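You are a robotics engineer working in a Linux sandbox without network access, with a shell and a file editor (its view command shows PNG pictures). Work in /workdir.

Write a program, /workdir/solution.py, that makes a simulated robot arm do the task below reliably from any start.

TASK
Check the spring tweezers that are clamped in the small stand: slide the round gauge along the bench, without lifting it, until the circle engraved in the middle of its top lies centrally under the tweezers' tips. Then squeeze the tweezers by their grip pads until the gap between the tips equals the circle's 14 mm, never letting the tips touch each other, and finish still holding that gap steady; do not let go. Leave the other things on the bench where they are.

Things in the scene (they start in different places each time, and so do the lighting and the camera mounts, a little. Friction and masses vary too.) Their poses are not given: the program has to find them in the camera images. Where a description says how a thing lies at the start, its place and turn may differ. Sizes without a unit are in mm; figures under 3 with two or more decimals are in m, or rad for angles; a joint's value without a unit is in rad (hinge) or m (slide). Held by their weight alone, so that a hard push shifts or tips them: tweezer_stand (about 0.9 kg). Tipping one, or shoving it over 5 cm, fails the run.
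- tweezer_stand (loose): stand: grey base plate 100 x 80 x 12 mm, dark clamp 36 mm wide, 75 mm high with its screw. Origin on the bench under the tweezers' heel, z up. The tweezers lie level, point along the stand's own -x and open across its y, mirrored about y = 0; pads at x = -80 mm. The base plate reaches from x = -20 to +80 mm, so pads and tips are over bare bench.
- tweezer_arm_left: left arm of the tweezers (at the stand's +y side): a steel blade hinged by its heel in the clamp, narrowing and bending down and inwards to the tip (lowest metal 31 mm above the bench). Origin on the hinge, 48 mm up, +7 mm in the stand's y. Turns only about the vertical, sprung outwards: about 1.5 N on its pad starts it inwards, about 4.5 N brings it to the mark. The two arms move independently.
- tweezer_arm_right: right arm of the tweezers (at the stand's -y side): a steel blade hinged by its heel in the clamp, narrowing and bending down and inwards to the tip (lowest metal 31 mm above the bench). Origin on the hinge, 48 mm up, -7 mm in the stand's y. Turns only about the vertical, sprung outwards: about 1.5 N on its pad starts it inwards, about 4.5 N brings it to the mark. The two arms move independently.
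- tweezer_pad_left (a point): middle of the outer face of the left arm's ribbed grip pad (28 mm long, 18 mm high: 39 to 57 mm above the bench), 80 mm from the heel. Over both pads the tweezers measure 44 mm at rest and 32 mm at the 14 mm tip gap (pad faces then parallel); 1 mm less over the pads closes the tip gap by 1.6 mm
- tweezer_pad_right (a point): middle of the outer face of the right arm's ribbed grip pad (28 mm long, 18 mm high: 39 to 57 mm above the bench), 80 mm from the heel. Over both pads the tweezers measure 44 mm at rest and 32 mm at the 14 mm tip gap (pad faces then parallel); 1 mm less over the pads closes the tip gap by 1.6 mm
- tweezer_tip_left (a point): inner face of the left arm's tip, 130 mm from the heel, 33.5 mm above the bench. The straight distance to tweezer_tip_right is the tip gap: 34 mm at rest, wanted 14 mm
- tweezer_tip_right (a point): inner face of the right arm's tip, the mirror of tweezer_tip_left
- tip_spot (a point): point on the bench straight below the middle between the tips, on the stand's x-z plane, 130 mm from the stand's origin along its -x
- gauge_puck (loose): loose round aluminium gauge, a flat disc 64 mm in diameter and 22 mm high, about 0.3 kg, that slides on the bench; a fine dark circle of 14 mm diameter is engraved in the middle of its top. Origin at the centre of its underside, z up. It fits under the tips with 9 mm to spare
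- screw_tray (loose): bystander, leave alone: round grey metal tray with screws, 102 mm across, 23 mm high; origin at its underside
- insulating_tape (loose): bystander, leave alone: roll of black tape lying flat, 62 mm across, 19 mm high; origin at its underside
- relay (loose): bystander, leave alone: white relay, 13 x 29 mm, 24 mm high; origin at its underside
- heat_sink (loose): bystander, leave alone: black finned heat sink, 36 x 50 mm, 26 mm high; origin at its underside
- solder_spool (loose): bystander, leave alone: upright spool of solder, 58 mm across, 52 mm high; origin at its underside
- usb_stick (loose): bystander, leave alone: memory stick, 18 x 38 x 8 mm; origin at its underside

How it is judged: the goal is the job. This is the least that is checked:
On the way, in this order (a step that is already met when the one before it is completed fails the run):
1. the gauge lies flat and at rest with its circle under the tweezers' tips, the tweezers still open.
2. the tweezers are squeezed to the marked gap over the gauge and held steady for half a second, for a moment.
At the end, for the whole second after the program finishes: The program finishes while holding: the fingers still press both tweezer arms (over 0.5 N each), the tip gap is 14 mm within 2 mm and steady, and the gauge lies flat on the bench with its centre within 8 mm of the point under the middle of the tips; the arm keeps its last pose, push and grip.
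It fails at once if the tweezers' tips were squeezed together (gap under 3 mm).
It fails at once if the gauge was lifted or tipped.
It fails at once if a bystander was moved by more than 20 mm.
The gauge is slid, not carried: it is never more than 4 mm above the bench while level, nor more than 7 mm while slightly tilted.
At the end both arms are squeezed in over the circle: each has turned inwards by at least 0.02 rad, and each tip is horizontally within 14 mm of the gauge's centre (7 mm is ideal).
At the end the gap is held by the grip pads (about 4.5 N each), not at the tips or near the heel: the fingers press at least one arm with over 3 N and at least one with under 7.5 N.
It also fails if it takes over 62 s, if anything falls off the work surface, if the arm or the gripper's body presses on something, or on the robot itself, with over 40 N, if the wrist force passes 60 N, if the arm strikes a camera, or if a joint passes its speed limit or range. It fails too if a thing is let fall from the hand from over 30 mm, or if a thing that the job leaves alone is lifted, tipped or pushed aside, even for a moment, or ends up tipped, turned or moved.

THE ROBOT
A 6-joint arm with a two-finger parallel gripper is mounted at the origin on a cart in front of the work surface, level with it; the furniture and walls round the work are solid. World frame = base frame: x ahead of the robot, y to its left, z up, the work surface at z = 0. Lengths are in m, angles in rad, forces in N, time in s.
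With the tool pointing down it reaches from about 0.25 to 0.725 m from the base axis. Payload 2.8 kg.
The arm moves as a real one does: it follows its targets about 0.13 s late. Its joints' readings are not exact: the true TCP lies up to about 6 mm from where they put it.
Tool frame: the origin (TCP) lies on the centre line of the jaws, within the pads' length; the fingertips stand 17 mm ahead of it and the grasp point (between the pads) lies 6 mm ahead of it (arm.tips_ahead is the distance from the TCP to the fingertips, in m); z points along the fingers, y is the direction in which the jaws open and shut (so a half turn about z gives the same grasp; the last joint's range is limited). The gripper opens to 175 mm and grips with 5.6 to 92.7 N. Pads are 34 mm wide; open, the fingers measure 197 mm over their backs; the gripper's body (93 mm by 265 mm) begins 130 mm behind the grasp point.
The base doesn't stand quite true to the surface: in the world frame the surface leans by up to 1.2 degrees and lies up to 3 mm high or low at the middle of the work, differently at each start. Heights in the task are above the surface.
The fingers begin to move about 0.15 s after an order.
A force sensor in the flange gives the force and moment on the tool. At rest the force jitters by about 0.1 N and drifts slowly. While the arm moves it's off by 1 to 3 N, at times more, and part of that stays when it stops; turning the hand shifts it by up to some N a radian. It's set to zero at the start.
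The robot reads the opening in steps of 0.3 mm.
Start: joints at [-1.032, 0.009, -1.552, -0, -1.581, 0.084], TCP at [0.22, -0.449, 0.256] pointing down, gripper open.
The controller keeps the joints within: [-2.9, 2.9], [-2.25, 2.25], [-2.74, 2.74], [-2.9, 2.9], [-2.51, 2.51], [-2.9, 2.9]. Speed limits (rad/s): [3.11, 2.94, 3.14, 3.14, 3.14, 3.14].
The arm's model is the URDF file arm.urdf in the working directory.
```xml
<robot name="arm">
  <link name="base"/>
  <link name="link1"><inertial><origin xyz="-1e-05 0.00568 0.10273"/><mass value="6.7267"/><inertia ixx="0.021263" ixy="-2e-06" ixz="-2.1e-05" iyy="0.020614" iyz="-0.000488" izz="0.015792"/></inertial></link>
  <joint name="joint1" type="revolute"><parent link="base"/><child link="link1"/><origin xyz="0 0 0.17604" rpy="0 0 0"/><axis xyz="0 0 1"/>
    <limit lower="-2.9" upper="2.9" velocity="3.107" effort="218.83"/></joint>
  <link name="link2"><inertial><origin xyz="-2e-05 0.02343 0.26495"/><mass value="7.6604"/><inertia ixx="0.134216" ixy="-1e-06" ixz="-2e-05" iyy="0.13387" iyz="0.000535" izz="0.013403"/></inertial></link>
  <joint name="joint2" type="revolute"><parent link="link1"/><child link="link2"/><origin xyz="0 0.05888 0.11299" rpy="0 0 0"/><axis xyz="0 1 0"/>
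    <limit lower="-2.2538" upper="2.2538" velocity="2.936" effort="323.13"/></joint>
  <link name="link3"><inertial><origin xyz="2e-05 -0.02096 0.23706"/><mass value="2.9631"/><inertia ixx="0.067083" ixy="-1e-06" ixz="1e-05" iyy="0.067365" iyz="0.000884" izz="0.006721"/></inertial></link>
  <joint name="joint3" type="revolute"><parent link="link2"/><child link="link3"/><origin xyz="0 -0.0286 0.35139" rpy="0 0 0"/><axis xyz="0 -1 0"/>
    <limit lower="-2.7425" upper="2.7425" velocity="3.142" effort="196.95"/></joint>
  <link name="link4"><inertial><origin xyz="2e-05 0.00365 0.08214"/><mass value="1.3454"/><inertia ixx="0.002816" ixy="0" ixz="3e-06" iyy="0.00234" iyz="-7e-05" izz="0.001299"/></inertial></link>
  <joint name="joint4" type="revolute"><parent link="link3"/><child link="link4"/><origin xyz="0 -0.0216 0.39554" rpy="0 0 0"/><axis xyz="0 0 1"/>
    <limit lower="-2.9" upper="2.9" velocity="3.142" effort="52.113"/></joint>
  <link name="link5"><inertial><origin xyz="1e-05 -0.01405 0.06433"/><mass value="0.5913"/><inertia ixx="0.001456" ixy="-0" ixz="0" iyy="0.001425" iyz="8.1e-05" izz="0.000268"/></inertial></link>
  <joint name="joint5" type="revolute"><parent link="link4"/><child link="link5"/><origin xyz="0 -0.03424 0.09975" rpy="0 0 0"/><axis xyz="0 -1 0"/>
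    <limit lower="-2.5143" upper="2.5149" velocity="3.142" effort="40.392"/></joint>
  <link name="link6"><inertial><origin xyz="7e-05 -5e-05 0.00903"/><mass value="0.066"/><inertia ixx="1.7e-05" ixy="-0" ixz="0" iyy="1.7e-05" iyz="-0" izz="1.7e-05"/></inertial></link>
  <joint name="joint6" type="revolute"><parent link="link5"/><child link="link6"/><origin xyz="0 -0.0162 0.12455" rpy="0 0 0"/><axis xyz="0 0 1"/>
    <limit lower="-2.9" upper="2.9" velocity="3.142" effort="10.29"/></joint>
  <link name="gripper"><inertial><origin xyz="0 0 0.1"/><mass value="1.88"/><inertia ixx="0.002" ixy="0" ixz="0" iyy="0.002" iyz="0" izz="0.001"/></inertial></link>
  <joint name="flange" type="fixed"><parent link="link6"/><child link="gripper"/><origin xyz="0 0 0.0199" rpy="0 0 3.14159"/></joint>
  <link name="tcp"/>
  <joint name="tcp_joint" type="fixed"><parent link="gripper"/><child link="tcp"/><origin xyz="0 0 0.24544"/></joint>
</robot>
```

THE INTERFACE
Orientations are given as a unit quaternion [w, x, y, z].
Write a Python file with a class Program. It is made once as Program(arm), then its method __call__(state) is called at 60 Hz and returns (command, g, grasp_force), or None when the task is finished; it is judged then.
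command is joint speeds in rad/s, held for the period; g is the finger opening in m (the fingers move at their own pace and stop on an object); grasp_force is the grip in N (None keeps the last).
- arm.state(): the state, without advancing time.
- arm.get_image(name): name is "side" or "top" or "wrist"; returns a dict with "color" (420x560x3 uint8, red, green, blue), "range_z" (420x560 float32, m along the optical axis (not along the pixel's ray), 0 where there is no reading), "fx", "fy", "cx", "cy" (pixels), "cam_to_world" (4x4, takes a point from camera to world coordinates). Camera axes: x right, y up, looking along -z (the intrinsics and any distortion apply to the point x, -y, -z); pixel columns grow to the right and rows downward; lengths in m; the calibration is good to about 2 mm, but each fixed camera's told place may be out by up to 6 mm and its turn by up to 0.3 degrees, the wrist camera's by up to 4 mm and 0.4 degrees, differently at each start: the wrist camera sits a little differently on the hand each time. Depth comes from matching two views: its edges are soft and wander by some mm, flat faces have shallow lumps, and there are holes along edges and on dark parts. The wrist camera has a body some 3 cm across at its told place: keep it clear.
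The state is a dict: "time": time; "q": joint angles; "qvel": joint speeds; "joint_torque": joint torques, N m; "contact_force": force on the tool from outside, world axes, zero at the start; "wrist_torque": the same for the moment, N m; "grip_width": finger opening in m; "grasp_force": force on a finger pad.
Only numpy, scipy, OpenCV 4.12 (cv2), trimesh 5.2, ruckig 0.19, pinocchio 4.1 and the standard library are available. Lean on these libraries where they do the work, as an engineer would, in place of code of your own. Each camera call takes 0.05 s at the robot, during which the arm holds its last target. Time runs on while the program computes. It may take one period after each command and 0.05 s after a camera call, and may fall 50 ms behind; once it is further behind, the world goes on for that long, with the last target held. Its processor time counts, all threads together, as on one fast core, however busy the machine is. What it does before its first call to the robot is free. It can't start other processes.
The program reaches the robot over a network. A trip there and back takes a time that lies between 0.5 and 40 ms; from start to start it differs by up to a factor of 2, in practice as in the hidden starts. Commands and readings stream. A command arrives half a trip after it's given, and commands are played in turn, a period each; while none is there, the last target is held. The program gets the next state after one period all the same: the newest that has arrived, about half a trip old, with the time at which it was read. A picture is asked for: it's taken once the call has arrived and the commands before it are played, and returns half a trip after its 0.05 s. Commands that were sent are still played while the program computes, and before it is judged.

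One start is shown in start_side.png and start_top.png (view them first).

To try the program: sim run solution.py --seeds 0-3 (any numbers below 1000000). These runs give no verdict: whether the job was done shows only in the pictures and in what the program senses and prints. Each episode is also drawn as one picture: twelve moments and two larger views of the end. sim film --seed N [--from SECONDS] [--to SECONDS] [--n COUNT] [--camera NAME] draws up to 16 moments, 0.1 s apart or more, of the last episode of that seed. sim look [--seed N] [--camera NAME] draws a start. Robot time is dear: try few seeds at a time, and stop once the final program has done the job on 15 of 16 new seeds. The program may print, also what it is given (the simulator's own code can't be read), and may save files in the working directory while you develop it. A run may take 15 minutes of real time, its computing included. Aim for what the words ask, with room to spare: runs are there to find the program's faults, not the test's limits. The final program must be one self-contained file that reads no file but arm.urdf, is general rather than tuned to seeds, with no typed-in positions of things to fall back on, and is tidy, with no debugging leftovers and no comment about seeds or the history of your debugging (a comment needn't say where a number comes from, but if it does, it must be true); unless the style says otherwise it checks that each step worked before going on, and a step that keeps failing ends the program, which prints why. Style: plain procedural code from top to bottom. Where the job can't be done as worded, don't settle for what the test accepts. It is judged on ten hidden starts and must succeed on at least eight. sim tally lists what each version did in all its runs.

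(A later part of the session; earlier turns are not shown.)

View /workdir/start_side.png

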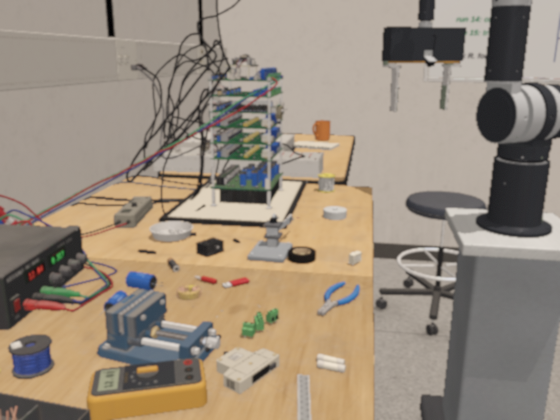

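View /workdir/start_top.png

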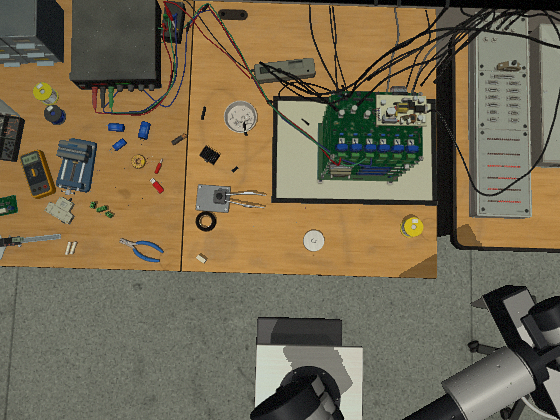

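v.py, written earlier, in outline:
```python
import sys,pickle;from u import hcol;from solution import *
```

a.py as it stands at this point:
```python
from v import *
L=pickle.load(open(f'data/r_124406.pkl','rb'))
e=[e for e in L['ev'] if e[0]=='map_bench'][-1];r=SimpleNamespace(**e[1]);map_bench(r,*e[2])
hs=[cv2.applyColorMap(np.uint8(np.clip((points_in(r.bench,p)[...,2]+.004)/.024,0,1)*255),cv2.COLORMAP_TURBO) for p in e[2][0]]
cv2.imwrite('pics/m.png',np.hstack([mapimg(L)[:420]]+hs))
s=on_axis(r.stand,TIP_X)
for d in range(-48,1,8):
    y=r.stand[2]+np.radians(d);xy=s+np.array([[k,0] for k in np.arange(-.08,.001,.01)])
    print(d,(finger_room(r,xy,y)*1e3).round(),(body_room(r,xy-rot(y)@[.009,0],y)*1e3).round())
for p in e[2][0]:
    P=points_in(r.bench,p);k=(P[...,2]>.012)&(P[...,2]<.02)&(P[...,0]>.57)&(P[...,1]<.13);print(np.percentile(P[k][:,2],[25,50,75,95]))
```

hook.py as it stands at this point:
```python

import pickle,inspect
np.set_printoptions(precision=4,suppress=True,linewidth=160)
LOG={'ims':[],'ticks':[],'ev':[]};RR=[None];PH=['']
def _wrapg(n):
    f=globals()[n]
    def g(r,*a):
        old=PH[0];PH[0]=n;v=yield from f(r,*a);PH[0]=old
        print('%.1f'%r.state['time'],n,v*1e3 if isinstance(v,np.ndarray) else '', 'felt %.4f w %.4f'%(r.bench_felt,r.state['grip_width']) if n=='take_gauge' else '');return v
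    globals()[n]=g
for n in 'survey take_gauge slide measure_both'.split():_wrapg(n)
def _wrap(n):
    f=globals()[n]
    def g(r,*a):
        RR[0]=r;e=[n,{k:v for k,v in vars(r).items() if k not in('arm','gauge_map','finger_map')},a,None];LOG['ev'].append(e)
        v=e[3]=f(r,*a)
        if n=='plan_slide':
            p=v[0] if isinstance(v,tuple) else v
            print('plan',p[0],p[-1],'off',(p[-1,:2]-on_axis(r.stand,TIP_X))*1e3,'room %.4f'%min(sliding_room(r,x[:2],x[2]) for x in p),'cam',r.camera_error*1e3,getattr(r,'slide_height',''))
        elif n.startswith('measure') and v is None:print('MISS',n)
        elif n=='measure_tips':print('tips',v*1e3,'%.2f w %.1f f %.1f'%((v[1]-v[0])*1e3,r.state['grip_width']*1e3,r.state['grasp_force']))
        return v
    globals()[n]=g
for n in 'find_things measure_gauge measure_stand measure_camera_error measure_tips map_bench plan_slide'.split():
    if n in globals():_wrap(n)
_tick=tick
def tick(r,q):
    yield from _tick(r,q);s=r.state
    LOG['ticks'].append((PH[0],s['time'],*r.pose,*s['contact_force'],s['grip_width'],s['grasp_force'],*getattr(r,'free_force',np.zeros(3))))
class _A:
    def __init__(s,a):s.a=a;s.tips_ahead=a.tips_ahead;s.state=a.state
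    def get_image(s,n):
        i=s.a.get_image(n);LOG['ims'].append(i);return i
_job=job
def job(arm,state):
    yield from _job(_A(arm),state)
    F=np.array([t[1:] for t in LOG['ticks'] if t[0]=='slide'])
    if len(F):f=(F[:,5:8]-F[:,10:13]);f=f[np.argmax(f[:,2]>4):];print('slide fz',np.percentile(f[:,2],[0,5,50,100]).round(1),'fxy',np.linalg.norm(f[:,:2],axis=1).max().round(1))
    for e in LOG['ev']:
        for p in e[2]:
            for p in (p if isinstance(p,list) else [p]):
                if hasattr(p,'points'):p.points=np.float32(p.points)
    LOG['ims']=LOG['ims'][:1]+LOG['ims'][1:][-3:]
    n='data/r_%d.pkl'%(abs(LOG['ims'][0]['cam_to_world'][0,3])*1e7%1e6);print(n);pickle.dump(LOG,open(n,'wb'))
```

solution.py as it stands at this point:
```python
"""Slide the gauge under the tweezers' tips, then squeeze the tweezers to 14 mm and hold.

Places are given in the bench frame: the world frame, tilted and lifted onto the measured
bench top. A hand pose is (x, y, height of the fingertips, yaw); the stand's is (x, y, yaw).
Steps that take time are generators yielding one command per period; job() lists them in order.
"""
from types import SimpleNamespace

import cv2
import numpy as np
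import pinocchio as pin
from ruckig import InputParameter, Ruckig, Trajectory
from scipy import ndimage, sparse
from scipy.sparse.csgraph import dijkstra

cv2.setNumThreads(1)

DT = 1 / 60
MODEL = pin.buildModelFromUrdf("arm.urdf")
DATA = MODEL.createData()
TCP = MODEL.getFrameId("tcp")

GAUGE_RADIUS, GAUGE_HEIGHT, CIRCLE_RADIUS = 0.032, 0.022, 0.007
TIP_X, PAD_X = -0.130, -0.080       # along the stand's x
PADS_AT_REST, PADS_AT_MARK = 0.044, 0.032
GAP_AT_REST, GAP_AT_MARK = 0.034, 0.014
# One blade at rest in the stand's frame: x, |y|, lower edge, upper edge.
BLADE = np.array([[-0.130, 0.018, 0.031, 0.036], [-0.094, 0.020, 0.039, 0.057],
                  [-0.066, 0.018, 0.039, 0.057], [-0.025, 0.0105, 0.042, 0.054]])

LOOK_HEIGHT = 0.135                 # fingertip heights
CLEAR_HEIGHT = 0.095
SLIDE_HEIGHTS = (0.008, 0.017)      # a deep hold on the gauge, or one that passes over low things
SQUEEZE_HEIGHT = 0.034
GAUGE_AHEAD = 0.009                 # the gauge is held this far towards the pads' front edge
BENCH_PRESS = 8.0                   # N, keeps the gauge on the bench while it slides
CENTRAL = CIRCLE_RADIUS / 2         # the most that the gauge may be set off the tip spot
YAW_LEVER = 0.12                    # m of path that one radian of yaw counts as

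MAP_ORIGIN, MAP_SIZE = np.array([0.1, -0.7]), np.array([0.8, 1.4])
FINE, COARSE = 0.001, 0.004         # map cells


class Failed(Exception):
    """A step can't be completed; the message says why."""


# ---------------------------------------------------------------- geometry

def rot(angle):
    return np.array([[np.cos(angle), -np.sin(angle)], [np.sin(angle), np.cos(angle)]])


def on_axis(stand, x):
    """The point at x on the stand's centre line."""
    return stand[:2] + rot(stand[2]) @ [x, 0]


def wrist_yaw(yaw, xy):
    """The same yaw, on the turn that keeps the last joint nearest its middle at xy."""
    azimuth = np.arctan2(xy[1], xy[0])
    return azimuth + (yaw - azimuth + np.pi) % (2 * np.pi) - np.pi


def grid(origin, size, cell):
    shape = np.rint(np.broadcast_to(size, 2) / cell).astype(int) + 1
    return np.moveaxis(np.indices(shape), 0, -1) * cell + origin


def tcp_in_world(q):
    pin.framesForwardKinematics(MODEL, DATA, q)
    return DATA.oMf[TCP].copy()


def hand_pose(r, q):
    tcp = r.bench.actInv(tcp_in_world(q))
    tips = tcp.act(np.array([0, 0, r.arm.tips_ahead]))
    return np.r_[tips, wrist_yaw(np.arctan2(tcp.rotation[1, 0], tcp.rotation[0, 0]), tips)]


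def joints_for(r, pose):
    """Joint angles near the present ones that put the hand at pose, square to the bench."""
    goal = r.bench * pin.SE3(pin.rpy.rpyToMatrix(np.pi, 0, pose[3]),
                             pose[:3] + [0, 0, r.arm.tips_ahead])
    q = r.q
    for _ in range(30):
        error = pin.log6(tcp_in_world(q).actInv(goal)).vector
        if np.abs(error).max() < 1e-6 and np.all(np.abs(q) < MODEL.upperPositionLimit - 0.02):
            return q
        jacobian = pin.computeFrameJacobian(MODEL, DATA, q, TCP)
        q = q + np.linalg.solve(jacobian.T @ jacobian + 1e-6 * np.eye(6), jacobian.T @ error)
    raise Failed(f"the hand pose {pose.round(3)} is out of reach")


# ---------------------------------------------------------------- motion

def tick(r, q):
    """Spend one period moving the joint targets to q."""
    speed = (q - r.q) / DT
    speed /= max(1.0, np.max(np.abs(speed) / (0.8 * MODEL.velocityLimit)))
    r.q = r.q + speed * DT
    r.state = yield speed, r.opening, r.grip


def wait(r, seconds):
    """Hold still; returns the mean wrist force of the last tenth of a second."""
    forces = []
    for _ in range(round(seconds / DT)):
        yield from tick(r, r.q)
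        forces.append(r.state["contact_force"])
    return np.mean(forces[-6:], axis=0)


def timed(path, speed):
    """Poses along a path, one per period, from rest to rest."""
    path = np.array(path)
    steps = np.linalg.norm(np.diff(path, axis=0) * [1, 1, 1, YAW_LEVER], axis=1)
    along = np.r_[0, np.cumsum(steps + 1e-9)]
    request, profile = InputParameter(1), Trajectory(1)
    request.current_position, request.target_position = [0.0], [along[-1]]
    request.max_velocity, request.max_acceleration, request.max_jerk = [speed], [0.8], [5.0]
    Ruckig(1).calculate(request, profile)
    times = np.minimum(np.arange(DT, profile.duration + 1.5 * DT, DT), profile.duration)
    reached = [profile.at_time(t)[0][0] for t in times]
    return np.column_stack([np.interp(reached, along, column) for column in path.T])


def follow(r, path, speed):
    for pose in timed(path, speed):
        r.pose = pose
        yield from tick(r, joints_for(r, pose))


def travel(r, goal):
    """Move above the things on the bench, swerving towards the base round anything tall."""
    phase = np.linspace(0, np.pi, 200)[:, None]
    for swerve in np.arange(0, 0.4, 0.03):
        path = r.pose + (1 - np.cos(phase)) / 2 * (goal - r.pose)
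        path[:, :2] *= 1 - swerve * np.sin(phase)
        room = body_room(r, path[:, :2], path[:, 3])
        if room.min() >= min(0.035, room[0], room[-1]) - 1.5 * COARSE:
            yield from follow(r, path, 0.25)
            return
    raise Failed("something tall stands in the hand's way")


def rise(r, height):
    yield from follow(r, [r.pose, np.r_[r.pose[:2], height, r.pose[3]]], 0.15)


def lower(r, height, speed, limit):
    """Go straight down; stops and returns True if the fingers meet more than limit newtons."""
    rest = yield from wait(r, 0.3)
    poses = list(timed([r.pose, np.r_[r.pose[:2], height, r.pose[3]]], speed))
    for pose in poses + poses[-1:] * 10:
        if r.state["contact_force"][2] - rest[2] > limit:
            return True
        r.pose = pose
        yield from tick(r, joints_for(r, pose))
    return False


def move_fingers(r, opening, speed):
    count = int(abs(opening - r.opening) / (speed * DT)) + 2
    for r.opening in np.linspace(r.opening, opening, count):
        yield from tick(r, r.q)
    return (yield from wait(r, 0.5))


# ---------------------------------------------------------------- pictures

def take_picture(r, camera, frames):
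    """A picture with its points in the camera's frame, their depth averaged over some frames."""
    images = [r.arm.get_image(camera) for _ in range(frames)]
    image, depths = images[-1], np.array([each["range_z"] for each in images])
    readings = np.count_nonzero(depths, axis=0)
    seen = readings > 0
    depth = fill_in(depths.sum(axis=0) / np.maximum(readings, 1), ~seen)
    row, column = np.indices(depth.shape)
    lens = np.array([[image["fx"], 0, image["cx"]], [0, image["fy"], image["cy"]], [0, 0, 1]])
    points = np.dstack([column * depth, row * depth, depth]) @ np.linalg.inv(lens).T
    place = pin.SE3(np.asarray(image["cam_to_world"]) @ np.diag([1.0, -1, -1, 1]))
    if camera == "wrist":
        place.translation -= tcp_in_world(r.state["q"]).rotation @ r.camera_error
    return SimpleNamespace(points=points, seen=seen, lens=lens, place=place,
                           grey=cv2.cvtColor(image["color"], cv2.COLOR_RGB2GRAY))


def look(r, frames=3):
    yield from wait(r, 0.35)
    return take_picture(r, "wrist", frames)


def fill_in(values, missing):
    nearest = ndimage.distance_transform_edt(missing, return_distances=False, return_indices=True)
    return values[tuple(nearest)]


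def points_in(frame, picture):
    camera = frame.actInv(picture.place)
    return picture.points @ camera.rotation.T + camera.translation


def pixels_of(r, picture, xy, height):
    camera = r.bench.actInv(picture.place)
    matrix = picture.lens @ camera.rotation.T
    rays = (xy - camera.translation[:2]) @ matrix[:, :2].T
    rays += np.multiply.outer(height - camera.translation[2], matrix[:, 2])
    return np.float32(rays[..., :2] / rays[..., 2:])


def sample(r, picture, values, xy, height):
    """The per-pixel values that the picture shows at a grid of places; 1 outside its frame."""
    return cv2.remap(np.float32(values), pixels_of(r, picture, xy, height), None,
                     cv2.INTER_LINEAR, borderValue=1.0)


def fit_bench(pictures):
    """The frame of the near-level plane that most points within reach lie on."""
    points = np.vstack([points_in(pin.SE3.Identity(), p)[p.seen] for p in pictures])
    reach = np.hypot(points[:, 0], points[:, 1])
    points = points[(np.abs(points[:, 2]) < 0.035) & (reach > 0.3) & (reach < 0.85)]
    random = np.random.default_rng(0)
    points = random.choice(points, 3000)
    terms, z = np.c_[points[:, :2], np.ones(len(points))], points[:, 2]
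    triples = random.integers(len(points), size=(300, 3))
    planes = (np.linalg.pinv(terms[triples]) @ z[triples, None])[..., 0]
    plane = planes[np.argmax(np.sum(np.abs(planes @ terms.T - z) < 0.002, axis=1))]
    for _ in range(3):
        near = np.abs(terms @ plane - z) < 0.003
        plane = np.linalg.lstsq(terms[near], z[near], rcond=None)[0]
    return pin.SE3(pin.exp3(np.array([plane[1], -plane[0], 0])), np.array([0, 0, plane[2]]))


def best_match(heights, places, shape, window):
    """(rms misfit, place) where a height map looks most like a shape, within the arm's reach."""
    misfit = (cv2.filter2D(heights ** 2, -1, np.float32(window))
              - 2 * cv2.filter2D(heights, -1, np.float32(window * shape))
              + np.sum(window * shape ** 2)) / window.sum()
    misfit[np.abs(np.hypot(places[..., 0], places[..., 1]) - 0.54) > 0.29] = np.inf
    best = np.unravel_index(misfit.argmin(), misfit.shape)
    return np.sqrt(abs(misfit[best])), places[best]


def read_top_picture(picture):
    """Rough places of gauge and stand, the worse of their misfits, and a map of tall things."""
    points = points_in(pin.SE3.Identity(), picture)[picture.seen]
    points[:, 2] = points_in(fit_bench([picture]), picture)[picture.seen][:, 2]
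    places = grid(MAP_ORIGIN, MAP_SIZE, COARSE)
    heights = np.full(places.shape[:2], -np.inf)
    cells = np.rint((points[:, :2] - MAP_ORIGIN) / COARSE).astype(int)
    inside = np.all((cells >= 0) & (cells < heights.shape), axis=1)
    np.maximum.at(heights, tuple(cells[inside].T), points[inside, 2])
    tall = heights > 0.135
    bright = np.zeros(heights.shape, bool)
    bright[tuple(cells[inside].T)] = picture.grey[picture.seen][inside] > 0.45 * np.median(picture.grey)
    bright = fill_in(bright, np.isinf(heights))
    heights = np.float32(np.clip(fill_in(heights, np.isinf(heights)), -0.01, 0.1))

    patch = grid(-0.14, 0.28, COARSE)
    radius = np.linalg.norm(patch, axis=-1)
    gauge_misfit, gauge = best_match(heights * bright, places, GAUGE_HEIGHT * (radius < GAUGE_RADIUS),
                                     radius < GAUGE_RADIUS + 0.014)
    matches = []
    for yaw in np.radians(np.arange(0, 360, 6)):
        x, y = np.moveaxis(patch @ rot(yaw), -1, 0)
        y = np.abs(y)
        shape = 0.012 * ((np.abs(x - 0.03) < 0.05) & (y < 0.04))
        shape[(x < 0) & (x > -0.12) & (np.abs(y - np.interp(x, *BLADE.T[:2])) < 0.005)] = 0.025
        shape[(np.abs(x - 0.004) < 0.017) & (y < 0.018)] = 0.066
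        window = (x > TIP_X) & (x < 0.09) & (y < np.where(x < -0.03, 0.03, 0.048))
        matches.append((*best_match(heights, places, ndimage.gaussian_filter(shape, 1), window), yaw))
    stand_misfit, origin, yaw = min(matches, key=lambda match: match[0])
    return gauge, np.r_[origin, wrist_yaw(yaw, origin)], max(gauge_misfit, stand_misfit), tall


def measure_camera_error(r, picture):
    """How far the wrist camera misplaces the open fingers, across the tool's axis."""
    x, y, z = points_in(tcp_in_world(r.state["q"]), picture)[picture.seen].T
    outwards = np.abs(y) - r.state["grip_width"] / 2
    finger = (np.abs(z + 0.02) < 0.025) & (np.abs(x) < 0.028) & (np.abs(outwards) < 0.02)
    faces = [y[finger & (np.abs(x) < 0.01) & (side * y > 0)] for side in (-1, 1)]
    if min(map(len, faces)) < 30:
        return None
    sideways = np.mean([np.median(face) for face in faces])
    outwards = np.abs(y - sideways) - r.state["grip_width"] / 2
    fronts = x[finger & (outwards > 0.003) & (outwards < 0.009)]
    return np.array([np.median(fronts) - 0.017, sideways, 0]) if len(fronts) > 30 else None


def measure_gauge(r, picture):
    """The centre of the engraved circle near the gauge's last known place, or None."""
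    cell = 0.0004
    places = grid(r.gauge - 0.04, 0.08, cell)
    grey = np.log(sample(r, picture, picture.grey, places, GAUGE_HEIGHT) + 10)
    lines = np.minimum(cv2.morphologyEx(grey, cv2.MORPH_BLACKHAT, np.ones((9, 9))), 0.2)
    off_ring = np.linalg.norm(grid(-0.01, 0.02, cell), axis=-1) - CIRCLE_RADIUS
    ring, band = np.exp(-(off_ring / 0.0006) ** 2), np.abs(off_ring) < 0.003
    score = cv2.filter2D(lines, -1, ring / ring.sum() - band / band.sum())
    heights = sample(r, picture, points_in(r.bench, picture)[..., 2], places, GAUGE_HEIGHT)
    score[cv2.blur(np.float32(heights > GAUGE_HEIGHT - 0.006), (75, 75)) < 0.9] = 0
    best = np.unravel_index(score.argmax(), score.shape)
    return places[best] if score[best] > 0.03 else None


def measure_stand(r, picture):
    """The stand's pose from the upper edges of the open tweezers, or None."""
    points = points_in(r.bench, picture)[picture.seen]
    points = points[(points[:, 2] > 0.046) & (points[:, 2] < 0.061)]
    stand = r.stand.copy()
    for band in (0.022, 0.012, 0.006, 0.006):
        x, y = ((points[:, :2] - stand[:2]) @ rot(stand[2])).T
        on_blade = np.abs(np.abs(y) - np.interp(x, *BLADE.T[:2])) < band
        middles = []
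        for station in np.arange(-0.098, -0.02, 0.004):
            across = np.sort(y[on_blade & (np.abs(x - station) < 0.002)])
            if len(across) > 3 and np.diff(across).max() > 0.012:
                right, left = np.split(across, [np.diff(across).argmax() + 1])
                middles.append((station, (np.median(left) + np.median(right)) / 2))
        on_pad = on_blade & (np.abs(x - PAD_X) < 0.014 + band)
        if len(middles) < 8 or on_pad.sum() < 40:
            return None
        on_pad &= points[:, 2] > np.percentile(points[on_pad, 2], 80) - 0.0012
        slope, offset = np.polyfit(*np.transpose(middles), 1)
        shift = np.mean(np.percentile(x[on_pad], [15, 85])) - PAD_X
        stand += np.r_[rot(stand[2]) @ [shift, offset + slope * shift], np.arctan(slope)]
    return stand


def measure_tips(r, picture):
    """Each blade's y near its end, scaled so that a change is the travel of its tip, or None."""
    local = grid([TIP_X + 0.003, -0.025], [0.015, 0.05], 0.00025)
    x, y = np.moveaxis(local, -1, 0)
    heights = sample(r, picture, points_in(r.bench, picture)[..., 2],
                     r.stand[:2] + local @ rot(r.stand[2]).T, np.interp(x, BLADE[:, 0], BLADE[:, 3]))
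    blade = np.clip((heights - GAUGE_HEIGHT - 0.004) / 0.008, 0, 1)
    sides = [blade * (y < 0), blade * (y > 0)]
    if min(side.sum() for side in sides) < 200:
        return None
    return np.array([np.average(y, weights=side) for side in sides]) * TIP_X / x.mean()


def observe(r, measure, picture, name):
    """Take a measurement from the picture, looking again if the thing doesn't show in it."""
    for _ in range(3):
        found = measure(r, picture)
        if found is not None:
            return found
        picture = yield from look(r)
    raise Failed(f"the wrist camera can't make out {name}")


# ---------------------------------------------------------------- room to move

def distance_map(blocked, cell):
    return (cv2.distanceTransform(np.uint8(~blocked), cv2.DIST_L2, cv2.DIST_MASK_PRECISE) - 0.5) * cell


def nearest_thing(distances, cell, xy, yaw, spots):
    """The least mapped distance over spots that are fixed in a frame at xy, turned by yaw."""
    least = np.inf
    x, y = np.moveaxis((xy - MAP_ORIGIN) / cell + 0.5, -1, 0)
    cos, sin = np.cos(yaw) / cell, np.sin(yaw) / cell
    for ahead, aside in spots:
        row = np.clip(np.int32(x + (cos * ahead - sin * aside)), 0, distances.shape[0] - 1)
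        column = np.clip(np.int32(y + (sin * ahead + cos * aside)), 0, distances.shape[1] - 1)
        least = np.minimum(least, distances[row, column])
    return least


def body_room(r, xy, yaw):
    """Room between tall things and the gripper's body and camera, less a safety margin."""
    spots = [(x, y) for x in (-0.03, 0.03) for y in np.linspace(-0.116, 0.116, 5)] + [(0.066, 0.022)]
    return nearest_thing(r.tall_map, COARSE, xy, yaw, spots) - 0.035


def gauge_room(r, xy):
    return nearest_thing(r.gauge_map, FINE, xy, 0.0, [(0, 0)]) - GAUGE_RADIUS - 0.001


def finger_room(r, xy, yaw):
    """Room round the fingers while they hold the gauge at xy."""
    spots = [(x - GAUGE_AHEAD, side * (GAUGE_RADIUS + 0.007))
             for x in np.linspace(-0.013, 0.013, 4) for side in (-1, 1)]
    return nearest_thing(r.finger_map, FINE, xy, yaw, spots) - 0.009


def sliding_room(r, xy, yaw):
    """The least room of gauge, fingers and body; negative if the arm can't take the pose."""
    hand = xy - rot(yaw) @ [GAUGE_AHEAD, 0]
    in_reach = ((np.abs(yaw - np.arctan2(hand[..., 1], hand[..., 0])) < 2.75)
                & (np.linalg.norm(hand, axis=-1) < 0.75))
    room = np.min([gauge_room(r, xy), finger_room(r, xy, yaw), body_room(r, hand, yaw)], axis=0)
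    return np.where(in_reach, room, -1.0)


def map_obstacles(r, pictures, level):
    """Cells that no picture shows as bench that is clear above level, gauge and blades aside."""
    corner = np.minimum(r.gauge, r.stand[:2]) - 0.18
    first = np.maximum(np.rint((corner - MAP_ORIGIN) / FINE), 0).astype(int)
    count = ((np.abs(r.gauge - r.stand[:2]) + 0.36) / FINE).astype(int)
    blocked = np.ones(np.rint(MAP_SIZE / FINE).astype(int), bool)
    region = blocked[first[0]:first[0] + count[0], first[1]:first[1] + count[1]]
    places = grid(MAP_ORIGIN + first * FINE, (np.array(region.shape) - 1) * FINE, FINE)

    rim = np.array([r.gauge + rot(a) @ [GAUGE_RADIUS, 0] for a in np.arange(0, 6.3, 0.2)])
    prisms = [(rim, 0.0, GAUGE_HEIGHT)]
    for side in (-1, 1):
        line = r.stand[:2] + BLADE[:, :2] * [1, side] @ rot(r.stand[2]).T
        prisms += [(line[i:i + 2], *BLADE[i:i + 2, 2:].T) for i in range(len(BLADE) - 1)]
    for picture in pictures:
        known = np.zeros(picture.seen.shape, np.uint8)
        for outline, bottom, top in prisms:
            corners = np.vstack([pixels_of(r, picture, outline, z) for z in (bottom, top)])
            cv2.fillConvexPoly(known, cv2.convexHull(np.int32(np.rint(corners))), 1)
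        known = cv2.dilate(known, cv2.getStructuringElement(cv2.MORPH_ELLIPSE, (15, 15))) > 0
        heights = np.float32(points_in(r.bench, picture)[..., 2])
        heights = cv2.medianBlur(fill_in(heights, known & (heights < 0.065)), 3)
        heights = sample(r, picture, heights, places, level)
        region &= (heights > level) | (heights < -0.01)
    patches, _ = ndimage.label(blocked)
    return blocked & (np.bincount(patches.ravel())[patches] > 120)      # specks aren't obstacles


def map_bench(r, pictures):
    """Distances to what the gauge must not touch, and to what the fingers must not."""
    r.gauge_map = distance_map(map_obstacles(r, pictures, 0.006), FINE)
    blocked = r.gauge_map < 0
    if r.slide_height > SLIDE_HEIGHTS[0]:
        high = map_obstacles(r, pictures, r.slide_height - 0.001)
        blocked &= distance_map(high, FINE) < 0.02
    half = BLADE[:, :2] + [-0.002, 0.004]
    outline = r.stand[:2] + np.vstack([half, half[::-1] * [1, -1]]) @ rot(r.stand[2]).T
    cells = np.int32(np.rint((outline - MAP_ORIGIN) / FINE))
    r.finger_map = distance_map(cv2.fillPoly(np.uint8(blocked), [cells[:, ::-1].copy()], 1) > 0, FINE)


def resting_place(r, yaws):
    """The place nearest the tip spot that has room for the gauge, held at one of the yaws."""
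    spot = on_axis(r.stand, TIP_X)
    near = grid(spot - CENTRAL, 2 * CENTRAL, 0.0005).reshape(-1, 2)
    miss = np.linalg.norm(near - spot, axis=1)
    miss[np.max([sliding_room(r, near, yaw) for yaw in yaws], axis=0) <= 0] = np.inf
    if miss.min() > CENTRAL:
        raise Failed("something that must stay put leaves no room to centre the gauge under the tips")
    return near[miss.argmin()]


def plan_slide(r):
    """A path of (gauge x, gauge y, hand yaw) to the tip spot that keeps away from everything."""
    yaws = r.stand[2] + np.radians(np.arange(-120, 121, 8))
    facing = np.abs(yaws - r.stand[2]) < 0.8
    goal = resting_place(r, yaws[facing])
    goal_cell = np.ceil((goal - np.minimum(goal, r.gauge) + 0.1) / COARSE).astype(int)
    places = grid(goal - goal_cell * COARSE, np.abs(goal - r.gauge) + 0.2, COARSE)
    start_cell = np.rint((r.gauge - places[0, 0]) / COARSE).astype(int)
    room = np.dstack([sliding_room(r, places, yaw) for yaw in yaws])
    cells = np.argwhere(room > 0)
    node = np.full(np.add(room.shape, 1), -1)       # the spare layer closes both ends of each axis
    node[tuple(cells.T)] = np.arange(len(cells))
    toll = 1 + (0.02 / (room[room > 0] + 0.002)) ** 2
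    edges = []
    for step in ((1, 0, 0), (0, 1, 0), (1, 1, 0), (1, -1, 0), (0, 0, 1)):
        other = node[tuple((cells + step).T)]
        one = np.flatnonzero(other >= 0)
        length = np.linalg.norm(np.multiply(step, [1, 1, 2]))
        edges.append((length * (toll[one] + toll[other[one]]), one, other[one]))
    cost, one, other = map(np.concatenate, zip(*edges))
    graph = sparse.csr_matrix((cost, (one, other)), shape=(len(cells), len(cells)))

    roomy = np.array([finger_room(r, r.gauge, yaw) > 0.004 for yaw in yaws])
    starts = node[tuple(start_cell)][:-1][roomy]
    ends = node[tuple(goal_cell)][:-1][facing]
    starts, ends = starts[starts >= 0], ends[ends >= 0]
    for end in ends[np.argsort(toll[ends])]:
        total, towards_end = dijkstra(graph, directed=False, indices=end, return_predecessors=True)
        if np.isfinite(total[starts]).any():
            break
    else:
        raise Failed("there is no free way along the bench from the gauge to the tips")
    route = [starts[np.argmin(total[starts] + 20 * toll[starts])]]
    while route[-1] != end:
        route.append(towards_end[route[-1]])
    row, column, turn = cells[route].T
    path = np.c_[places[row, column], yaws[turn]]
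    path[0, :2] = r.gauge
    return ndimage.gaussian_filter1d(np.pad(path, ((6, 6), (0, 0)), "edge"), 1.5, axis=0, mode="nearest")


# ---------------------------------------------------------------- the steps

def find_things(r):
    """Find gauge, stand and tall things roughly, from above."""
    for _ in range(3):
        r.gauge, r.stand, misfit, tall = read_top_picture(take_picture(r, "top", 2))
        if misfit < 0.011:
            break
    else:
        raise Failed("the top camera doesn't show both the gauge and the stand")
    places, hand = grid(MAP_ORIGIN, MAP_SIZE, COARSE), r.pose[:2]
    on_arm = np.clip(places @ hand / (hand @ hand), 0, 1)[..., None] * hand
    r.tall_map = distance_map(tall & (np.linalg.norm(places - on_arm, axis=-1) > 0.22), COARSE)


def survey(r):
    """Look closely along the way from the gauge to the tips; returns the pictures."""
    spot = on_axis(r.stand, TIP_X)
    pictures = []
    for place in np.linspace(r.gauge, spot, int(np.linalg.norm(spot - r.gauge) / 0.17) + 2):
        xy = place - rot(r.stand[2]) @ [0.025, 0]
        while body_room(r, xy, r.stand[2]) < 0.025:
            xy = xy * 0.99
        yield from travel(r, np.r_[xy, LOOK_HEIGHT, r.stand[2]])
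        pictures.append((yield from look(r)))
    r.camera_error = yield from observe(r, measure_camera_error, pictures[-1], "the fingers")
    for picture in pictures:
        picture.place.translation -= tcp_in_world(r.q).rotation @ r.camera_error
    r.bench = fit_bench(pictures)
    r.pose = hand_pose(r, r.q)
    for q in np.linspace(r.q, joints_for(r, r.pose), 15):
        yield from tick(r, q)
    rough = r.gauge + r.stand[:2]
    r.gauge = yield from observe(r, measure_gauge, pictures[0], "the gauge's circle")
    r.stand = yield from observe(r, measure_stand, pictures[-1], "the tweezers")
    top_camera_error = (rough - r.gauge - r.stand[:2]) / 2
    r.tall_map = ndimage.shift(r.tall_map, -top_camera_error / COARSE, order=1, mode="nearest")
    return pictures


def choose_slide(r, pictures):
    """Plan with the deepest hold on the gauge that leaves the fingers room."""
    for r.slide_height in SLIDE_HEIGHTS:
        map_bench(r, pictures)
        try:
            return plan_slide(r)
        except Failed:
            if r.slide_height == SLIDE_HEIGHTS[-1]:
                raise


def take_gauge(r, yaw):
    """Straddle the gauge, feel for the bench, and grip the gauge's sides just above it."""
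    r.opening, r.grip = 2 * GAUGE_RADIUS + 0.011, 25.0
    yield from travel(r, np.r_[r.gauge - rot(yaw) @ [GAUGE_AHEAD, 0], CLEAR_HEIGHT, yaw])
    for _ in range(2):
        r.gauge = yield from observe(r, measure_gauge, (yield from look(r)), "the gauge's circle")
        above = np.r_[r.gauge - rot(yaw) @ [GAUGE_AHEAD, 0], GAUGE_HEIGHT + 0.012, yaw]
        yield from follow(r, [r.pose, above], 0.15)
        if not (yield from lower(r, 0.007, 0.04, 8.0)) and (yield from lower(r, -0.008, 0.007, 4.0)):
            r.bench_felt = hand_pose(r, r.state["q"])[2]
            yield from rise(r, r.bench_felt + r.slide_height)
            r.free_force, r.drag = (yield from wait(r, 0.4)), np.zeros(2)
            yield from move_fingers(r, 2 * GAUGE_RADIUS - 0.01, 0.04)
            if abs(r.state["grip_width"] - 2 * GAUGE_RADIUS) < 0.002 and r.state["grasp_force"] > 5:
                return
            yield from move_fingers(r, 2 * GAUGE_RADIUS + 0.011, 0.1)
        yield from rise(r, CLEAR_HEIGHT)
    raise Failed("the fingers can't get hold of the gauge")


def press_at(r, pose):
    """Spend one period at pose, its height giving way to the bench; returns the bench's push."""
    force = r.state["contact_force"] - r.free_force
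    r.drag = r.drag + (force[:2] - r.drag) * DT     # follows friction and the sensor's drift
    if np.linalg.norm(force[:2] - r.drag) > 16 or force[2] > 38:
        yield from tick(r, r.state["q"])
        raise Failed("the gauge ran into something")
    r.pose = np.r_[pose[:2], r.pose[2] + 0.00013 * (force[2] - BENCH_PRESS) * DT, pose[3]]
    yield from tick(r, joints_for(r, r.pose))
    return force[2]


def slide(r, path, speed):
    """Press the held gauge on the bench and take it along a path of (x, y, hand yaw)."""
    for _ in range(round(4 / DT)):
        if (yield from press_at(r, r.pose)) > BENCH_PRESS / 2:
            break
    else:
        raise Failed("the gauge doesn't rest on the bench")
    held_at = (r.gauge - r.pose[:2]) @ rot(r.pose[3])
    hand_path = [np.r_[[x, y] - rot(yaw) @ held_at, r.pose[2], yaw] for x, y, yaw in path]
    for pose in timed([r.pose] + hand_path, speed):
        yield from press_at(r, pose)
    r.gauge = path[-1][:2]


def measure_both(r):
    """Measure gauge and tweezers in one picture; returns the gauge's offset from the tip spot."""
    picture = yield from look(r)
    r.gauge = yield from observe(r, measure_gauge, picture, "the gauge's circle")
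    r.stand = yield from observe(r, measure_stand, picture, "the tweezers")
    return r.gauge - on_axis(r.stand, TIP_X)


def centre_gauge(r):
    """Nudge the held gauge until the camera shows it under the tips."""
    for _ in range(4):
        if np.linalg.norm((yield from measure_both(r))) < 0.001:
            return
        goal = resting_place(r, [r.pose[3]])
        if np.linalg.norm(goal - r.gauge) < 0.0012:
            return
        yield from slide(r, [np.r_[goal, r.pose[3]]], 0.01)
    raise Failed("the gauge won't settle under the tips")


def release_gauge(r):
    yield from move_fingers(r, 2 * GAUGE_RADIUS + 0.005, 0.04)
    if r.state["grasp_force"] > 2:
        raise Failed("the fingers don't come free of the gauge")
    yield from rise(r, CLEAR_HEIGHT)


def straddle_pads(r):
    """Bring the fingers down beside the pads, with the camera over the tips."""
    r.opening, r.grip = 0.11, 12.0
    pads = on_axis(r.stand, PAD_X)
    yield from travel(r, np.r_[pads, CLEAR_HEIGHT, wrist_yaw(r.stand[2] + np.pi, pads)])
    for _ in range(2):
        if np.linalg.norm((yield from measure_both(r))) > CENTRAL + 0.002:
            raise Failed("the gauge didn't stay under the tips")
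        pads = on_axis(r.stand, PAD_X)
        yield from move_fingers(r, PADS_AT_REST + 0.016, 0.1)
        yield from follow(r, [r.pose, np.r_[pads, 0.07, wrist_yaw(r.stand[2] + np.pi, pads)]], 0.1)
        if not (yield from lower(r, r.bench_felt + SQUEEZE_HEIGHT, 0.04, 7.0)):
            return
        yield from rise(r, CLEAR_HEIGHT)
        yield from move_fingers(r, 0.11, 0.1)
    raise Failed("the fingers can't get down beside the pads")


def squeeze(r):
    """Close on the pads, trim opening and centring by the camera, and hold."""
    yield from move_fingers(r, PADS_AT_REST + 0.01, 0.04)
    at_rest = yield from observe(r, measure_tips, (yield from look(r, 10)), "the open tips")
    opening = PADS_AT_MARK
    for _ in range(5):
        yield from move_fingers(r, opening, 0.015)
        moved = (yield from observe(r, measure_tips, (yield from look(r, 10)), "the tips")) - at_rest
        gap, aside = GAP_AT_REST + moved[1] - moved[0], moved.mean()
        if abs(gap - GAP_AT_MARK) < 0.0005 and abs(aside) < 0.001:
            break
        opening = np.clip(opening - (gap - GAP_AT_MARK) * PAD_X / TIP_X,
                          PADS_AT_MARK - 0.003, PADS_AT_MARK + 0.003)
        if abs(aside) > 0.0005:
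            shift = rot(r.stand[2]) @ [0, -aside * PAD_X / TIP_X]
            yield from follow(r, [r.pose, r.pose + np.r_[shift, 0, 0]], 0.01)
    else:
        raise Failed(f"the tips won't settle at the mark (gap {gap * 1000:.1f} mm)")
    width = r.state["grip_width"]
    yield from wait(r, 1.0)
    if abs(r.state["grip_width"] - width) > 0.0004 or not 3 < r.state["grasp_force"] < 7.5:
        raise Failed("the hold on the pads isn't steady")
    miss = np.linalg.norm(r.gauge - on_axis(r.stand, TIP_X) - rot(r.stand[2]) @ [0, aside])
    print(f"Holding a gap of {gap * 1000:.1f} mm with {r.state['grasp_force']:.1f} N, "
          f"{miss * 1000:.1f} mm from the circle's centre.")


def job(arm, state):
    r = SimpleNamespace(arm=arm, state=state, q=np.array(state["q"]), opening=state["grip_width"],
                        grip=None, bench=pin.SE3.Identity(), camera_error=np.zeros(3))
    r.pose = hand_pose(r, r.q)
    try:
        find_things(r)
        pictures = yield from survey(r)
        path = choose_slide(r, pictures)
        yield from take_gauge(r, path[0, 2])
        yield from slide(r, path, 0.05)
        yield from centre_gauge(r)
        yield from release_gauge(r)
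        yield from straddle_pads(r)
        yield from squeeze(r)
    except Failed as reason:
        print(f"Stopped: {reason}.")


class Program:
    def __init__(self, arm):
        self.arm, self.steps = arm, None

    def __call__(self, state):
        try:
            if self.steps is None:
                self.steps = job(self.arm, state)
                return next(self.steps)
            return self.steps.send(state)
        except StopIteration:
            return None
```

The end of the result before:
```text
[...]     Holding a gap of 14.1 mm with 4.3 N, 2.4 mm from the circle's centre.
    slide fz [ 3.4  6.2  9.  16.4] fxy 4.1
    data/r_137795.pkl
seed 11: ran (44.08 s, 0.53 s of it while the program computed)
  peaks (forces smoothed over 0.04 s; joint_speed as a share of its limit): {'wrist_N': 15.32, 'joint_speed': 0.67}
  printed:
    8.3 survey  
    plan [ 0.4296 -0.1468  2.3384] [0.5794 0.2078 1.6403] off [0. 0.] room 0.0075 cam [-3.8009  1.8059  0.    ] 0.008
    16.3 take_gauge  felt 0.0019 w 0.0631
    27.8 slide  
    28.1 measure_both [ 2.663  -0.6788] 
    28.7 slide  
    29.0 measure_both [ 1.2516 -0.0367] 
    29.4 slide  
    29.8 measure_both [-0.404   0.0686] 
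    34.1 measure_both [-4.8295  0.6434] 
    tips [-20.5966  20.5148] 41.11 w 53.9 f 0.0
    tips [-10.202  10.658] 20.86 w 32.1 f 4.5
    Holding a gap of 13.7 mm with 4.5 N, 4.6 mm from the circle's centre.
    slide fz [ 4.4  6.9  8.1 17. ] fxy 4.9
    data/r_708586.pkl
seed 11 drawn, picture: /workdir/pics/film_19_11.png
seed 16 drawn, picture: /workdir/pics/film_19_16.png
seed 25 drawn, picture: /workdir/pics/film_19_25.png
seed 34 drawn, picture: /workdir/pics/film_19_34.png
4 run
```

```bash
cd /workdir; cat > a.py <<'E'
from v import *
out=[]
for f in sys.argv[1:]:
    L=pickle.load(open(f'data/r_{f}.pkl','rb'));g=[];h=[]
    for e in L['ev']:
        if e[0]=='measure_gauge':print('  gauge',e[3],e[1]['pose'])
        if e[0]=='measure_stand':
            r=SimpleNamespace(**e[1]);p=e[2][0];st=measure_stand(r,p);print('tip',on_axis(st,TIP_X),st)
            im=cv2.cvtColor(cv2.resize(p.grey,None,fx=2,fy=2),8);P=points_in(r.bench,p)[...,2]
            d=cv2.applyColorMap(cv2.resize(np.uint8(np.clip((P-.03)/.035,0,1)*255),None,fx=2,fy=2),cv2.COLORMAP_TURBO)
            for sd in(-1,1):
                for q in pixels_of(r,p,st[:2]+BLADE[:,:2]*[1,sd]@rot(st[2]).T,BLADE[:,3]):cv2.circle(im,(int(q[0]*2+1),int(q[1]*2+1)),2,(0,0,255),-1)
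            g+= [im[0:600,530:750],d[0:600,540:740]]
    out.append(np.hstack(g[:2]+g[-6:]))
cv2.imwrite('pics/m.png',np.vstack(out))
E
python a.py 847432 708586
```

View /workdir/pics/m.png

```text
  gauge [ 0.4516 -0.0068] [0.5144 0.1879 0.1341 1.5709]
tip [0.5054 0.2183] [0.5127 0.3481 1.5147]
  gauge [ 0.4516 -0.0072] [ 0.457  -0.014   0.095   2.2128]
  gauge [0.5078 0.2163] [0.5049 0.2093 0.0053 1.5147]
tip [0.5054 0.2183] [0.5135 0.348  1.5086]
  gauge [0.507  0.2187] [0.5025 0.2113 0.0052 1.5147]
tip [0.5056 0.2184] [0.5133 0.3481 1.5116]
  gauge [0.5052 0.2188] [0.5011 0.211  0.0053 1.5147]
tip [0.5055 0.2186] [0.5133 0.3483 1.5103]
  gauge [0.5016 0.2176] [ 0.5085  0.2685  0.095  -1.6313]
tip [0.5069 0.2166] [0.5137 0.3464 1.5179]
  gauge [ 0.4296 -0.1468] [0.5844 0.1849 0.1437 1.6755]
tip [0.5794 0.2078] [0.5704 0.3374 1.6403]
  gauge [ 0.4292 -0.1476] [ 0.4358 -0.1533  0.095   2.3384]
  gauge [0.5818 0.207 ] [0.58   0.1988 0.0095 1.6403]
tip [0.5791 0.2076] [0.5699 0.3373 1.6421]
  gauge [0.5803 0.208 ] [0.5774 0.1995 0.0095 1.6403]
tip [0.5791 0.2081] [0.5698 0.3377 1.6422]
  gauge [0.5787 0.2081] [0.5761 0.1995 0.0095 1.6403]
tip [0.5791 0.208 ] [0.5699 0.3377 1.6418]
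  gauge [0.5755 0.2061] [ 0.5756  0.2579  0.095  -1.4998]
tip [0.5803 0.2054] [0.5703 0.335  1.648 ]
```

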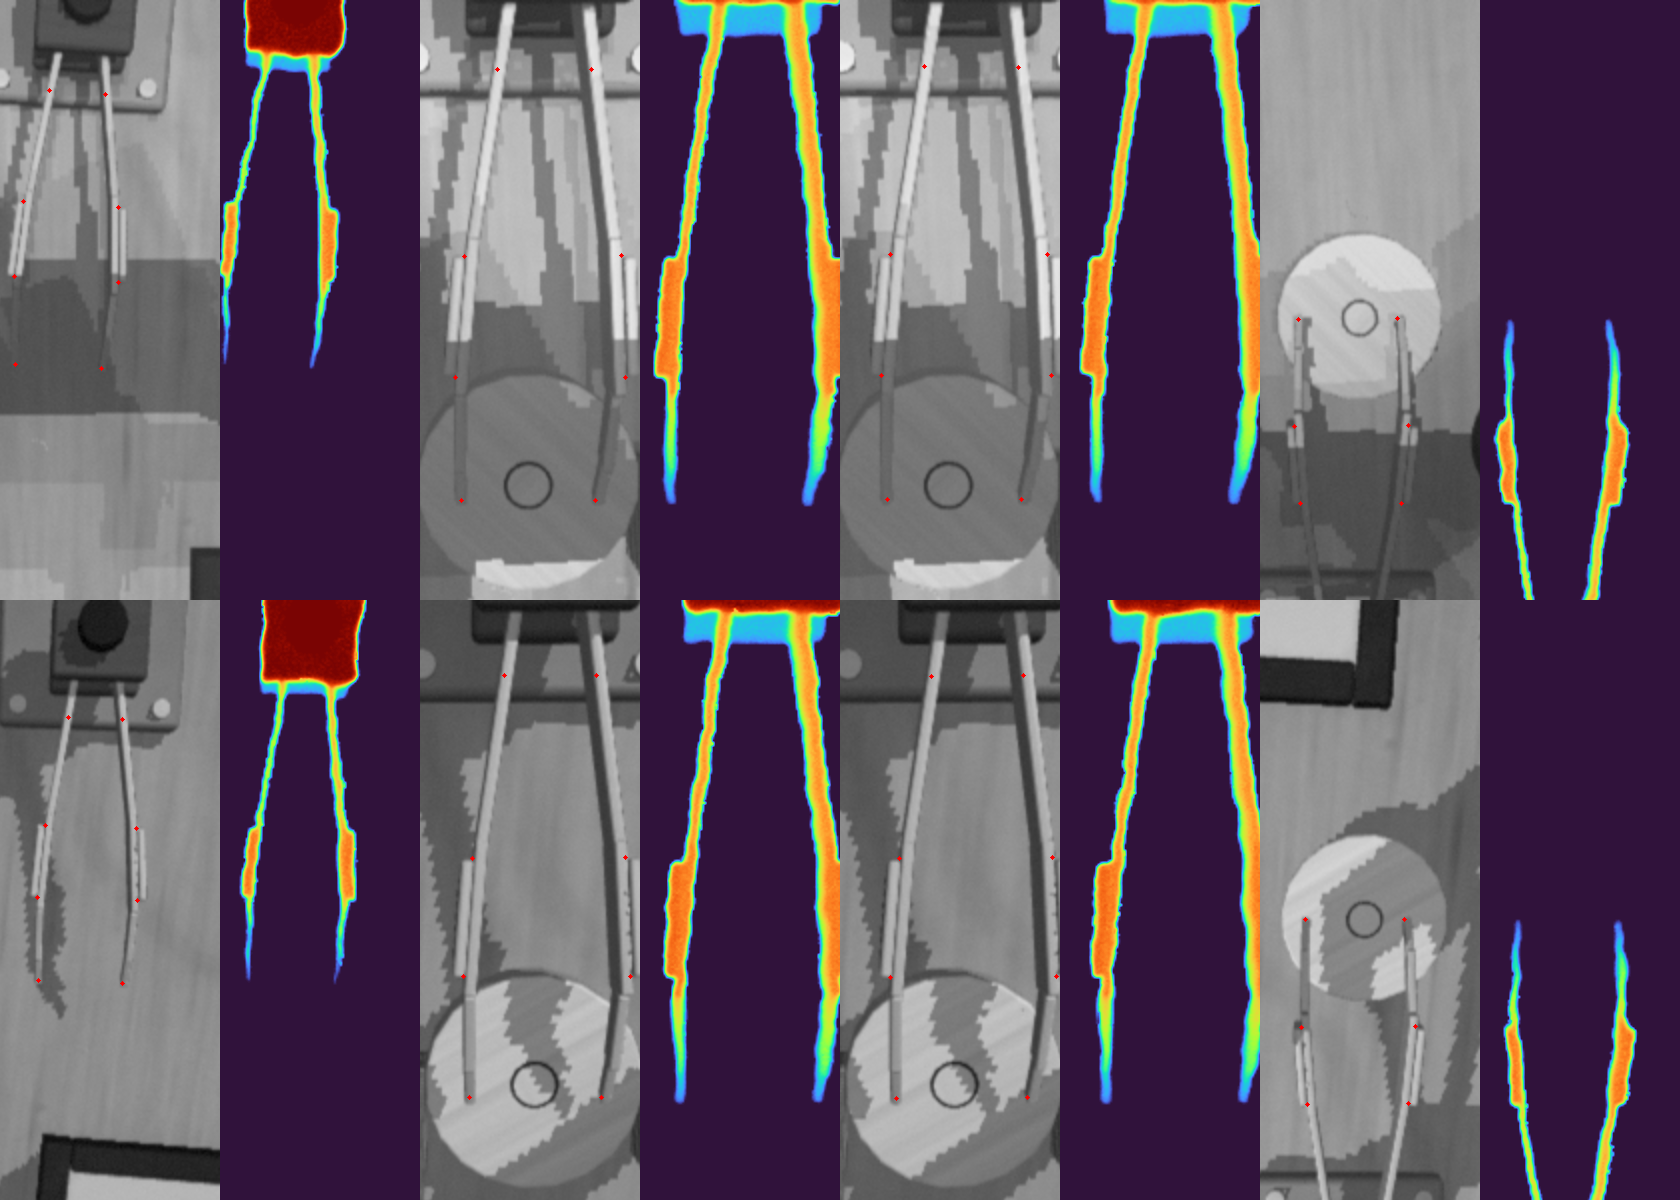

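```bash
cd /workdir; cat > ed.py <<'E'
s=open('solution.py').read()
def rep(a,b):
    global s
    assert s.count(a)==1,a
    s=s.replace(a,b)
def between(a,b,t):
    global s
    s=s[:s.index(a)]+t+s[s.index(b):]
def save():open('solution.py','w').write(s);open('dev.py','w').write(s+open('hook.py').read())
E
python - <<'E'
from ed import *
between('def take_gauge','def press_at','''def grip_gauge(r):
    """Close on the gauge; True if it is held."""
    r.free_force, r.drag = (yield from wait(r, 0.3)), np.zeros(2)
    r.grip = 20.0
    yield from move_fingers(r, 2 * GAUGE_RADIUS - 0.005, 0.04)
    if abs(r.state["grip_width"] - 2 * GAUGE_RADIUS) > 0.002 or r.state["grasp_force"] < 5:
        return False
    # At their force limit the fingers give way sideways, so they hold by position, below it.
    r.opening = r.state["grip_width"] - 0.0008
    yield from wait(r, 0.2)
    r.grip = 70.0
    return True


def release_gauge(r):
    yield from move_fingers(r, 2 * GAUGE_RADIUS + 0.004, 0.03)
    if r.state["grasp_force"] > 2:
        raise Failed("the fingers don't come free of the gauge")


def take_gauge(r, yaw):
    """Straddle the gauge, feel for the bench, and grip the gauge's sides just above it."""
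    r.opening = straddle = 2 * GAUGE_RADIUS + 0.011
    yield from travel(r, np.r_[r.gauge - rot(yaw) @ [GAUGE_AHEAD, 0], CLEAR_HEIGHT, yaw])
    for _ in range(2):
        r.gauge = yield from observe(r, measure_gauge, (yield from look(r)), "the gauge's circle")
        above = np.r_[r.gauge - rot(yaw) @ [GAUGE_AHEAD, 0], GAUGE_HEIGHT + 0.012, yaw]
        yield from follow(r, [r.pose, above], 0.15)
        if not (yield from lower(r, 0.007, 0.04, 8.0)) and (yield from lower(r, -0.008, 0.007, 4.0)):
            r.bench_felt = hand_pose(r, r.state["q"])[2]
            yield from rise(r, r.bench_felt + r.slide_height)
            if (yield from grip_gauge(r)):
                return
            yield from move_fingers(r, straddle, 0.1)
        yield from rise(r, CLEAR_HEIGHT)
    raise Failed("the fingers can't get hold of the gauge")


''')
between('def centre_gauge','def straddle_pads','''def centre_gauge(r):
    """Let go of the gauge, and nudge it until the camera shows it lying under the tips."""
    for nudges_left in (3, 2, 1, 0):
        yield from release_gauge(r)
        miss = np.linalg.norm((yield from measure_both(r)))
        if miss < (0.0015 if nudges_left else CENTRAL):
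            return
        if not nudges_left:
            raise Failed("the gauge won't settle under the tips")
        goal = resting_place(r, [r.pose[3]])
        if miss < CENTRAL and np.linalg.norm(goal - r.gauge) < 0.001:
            return
        if (yield from grip_gauge(r)):
            yield from slide(r, [np.r_[goal, r.pose[3]]], 0.01)


''')
rep('''        yield from centre_gauge(r)
        yield from release_gauge(r)
''','''        yield from centre_gauge(r)
''')
rep('''    r.opening, r.grip = 0.11, 12.0
''','''    yield from rise(r, CLEAR_HEIGHT)
    r.opening, r.grip = 0.11, 12.0
''')
rep("abs(gap - GAP_AT_MARK) < 0.0005","abs(gap - GAP_AT_MARK) < 0.0009")
rep("opening - (gap","opening - 0.5 * (gap")
save()
E
cat > a.py <<'E'
from v import *
L=pickle.load(open(f'data/r_124406.pkl','rb'))
e=[e for e in L['ev'] if e[0]=='map_bench'][-1];r=SimpleNamespace(**e[1]);map_bench(r,*e[2])
cv2.imwrite('pics/m.png',mapimg(L))
s=on_axis(r.stand,TIP_X)
for d in range(-48,1,8):
    y=r.stand[2]+np.radians(d);xy=s+np.array([[k,0] for k in np.arange(-.04,.001,.004)])
    print(d,(finger_room(r,xy,y)*1e3).round(),(body_room(r,xy-rot(y)@[.009,0],y)*1e3).round())
print(gauge_room(r,xy))
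E
python a.py; sed -i "s/'fxy',np.linalg.norm(f\[:,:2\],axis=1).max().round(1)/&,'grip',np.percentile(F[:,9],[0,50,100]).round()/" hook.py; cat solution.py hook.py > dev.py; sim run dev.py --seeds 16
```

View /workdir/pics/m.png

```text
-48 [ 17.  17.  17.  17.  14.  10.   6.   2.  -2.  -6. -10.] [22. 19. 16. 14. 12. 10.  8.  6.  3. -0. -3.]
-40 [13. 13. 13. 13. 12. 12. 11.  7.  3. -1. -5.] [26. 24. 22. 19. 16. 13. 11.  8.  5.  2. -1.]
-32 [ 8.  8.  8.  7.  7.  7.  7.  7.  7.  3. -1.] [25. 21. 17. 14. 10.  6.  3. -0. -3. -6. -9.]
-24 [3. 3. 3. 2. 2. 2. 2. 2. 3. 5. 2.] [20. 17. 13. 11.  8.  5.  3.  1. -1. -2. -5.]
-16 [-2. -2. -2. -3. -3. -3. -3. -2.  1.  4.  5.] [20. 17. 15. 13. 11.  9.  5.  2. -1. -4. -6.]
-8 [-7. -7. -7. -8. -8. -8. -8. -4. -0.  4.  7.] [22. 19. 16. 13. 11.  8.  5.  2. -1. -3. -6.]
0 [-10. -10. -10. -10. -10. -10. -10.  -5.  -1.   3.   7.] [30. 28. 25. 22. 19. 16. 14. 12. 10.  8.  7.]
[0.0035 0.0035 0.0036 0.0035 0.0035 0.0035 0.0035 0.0035 0.0035 0.0035 0.0035]
seed 16: ran (39.78 s, 0.3 s of it while the program computed)
  peaks (forces smoothed over 0.04 s; joint_speed as a share of its limit): {'wrist_N': 16.31, 'joint_speed': 0.67}
  printed:
    6.8 survey  
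    plan [ 0.4516 -0.0064  2.2116] [0.5054 0.2183 1.5135] off [0. 0.] room 0.0065 cam [-2.894  -0.1739  0.    ] 0.008
    14.6 take_gauge  felt -0.0025 w 0.0634
    21.9 slide  
    23.0 measure_both [ 1.9181 -1.746 ] 
    25.1 slide  
    26.2 measure_both [-1.0064  0.5259] 
    29.7 measure_both [-2.9685  1.3451] 
    tips [-19.773   20.6921] 40.47 w 53.9 f 0.0
    tips [-10.4205  10.2506] 20.67 w 32.1 f 4.5
    Holding a gap of 14.2 mm with 4.5 N, 3.8 mm from the circle's centre.
    slide fz [-0.2  3.4  8.6 18.1] fxy 5.2 grip [25. 30. 30.]
    data/r_847432.pkl
seed 16 drawn, picture: /workdir/pics/film_20_16.png
1 run
```

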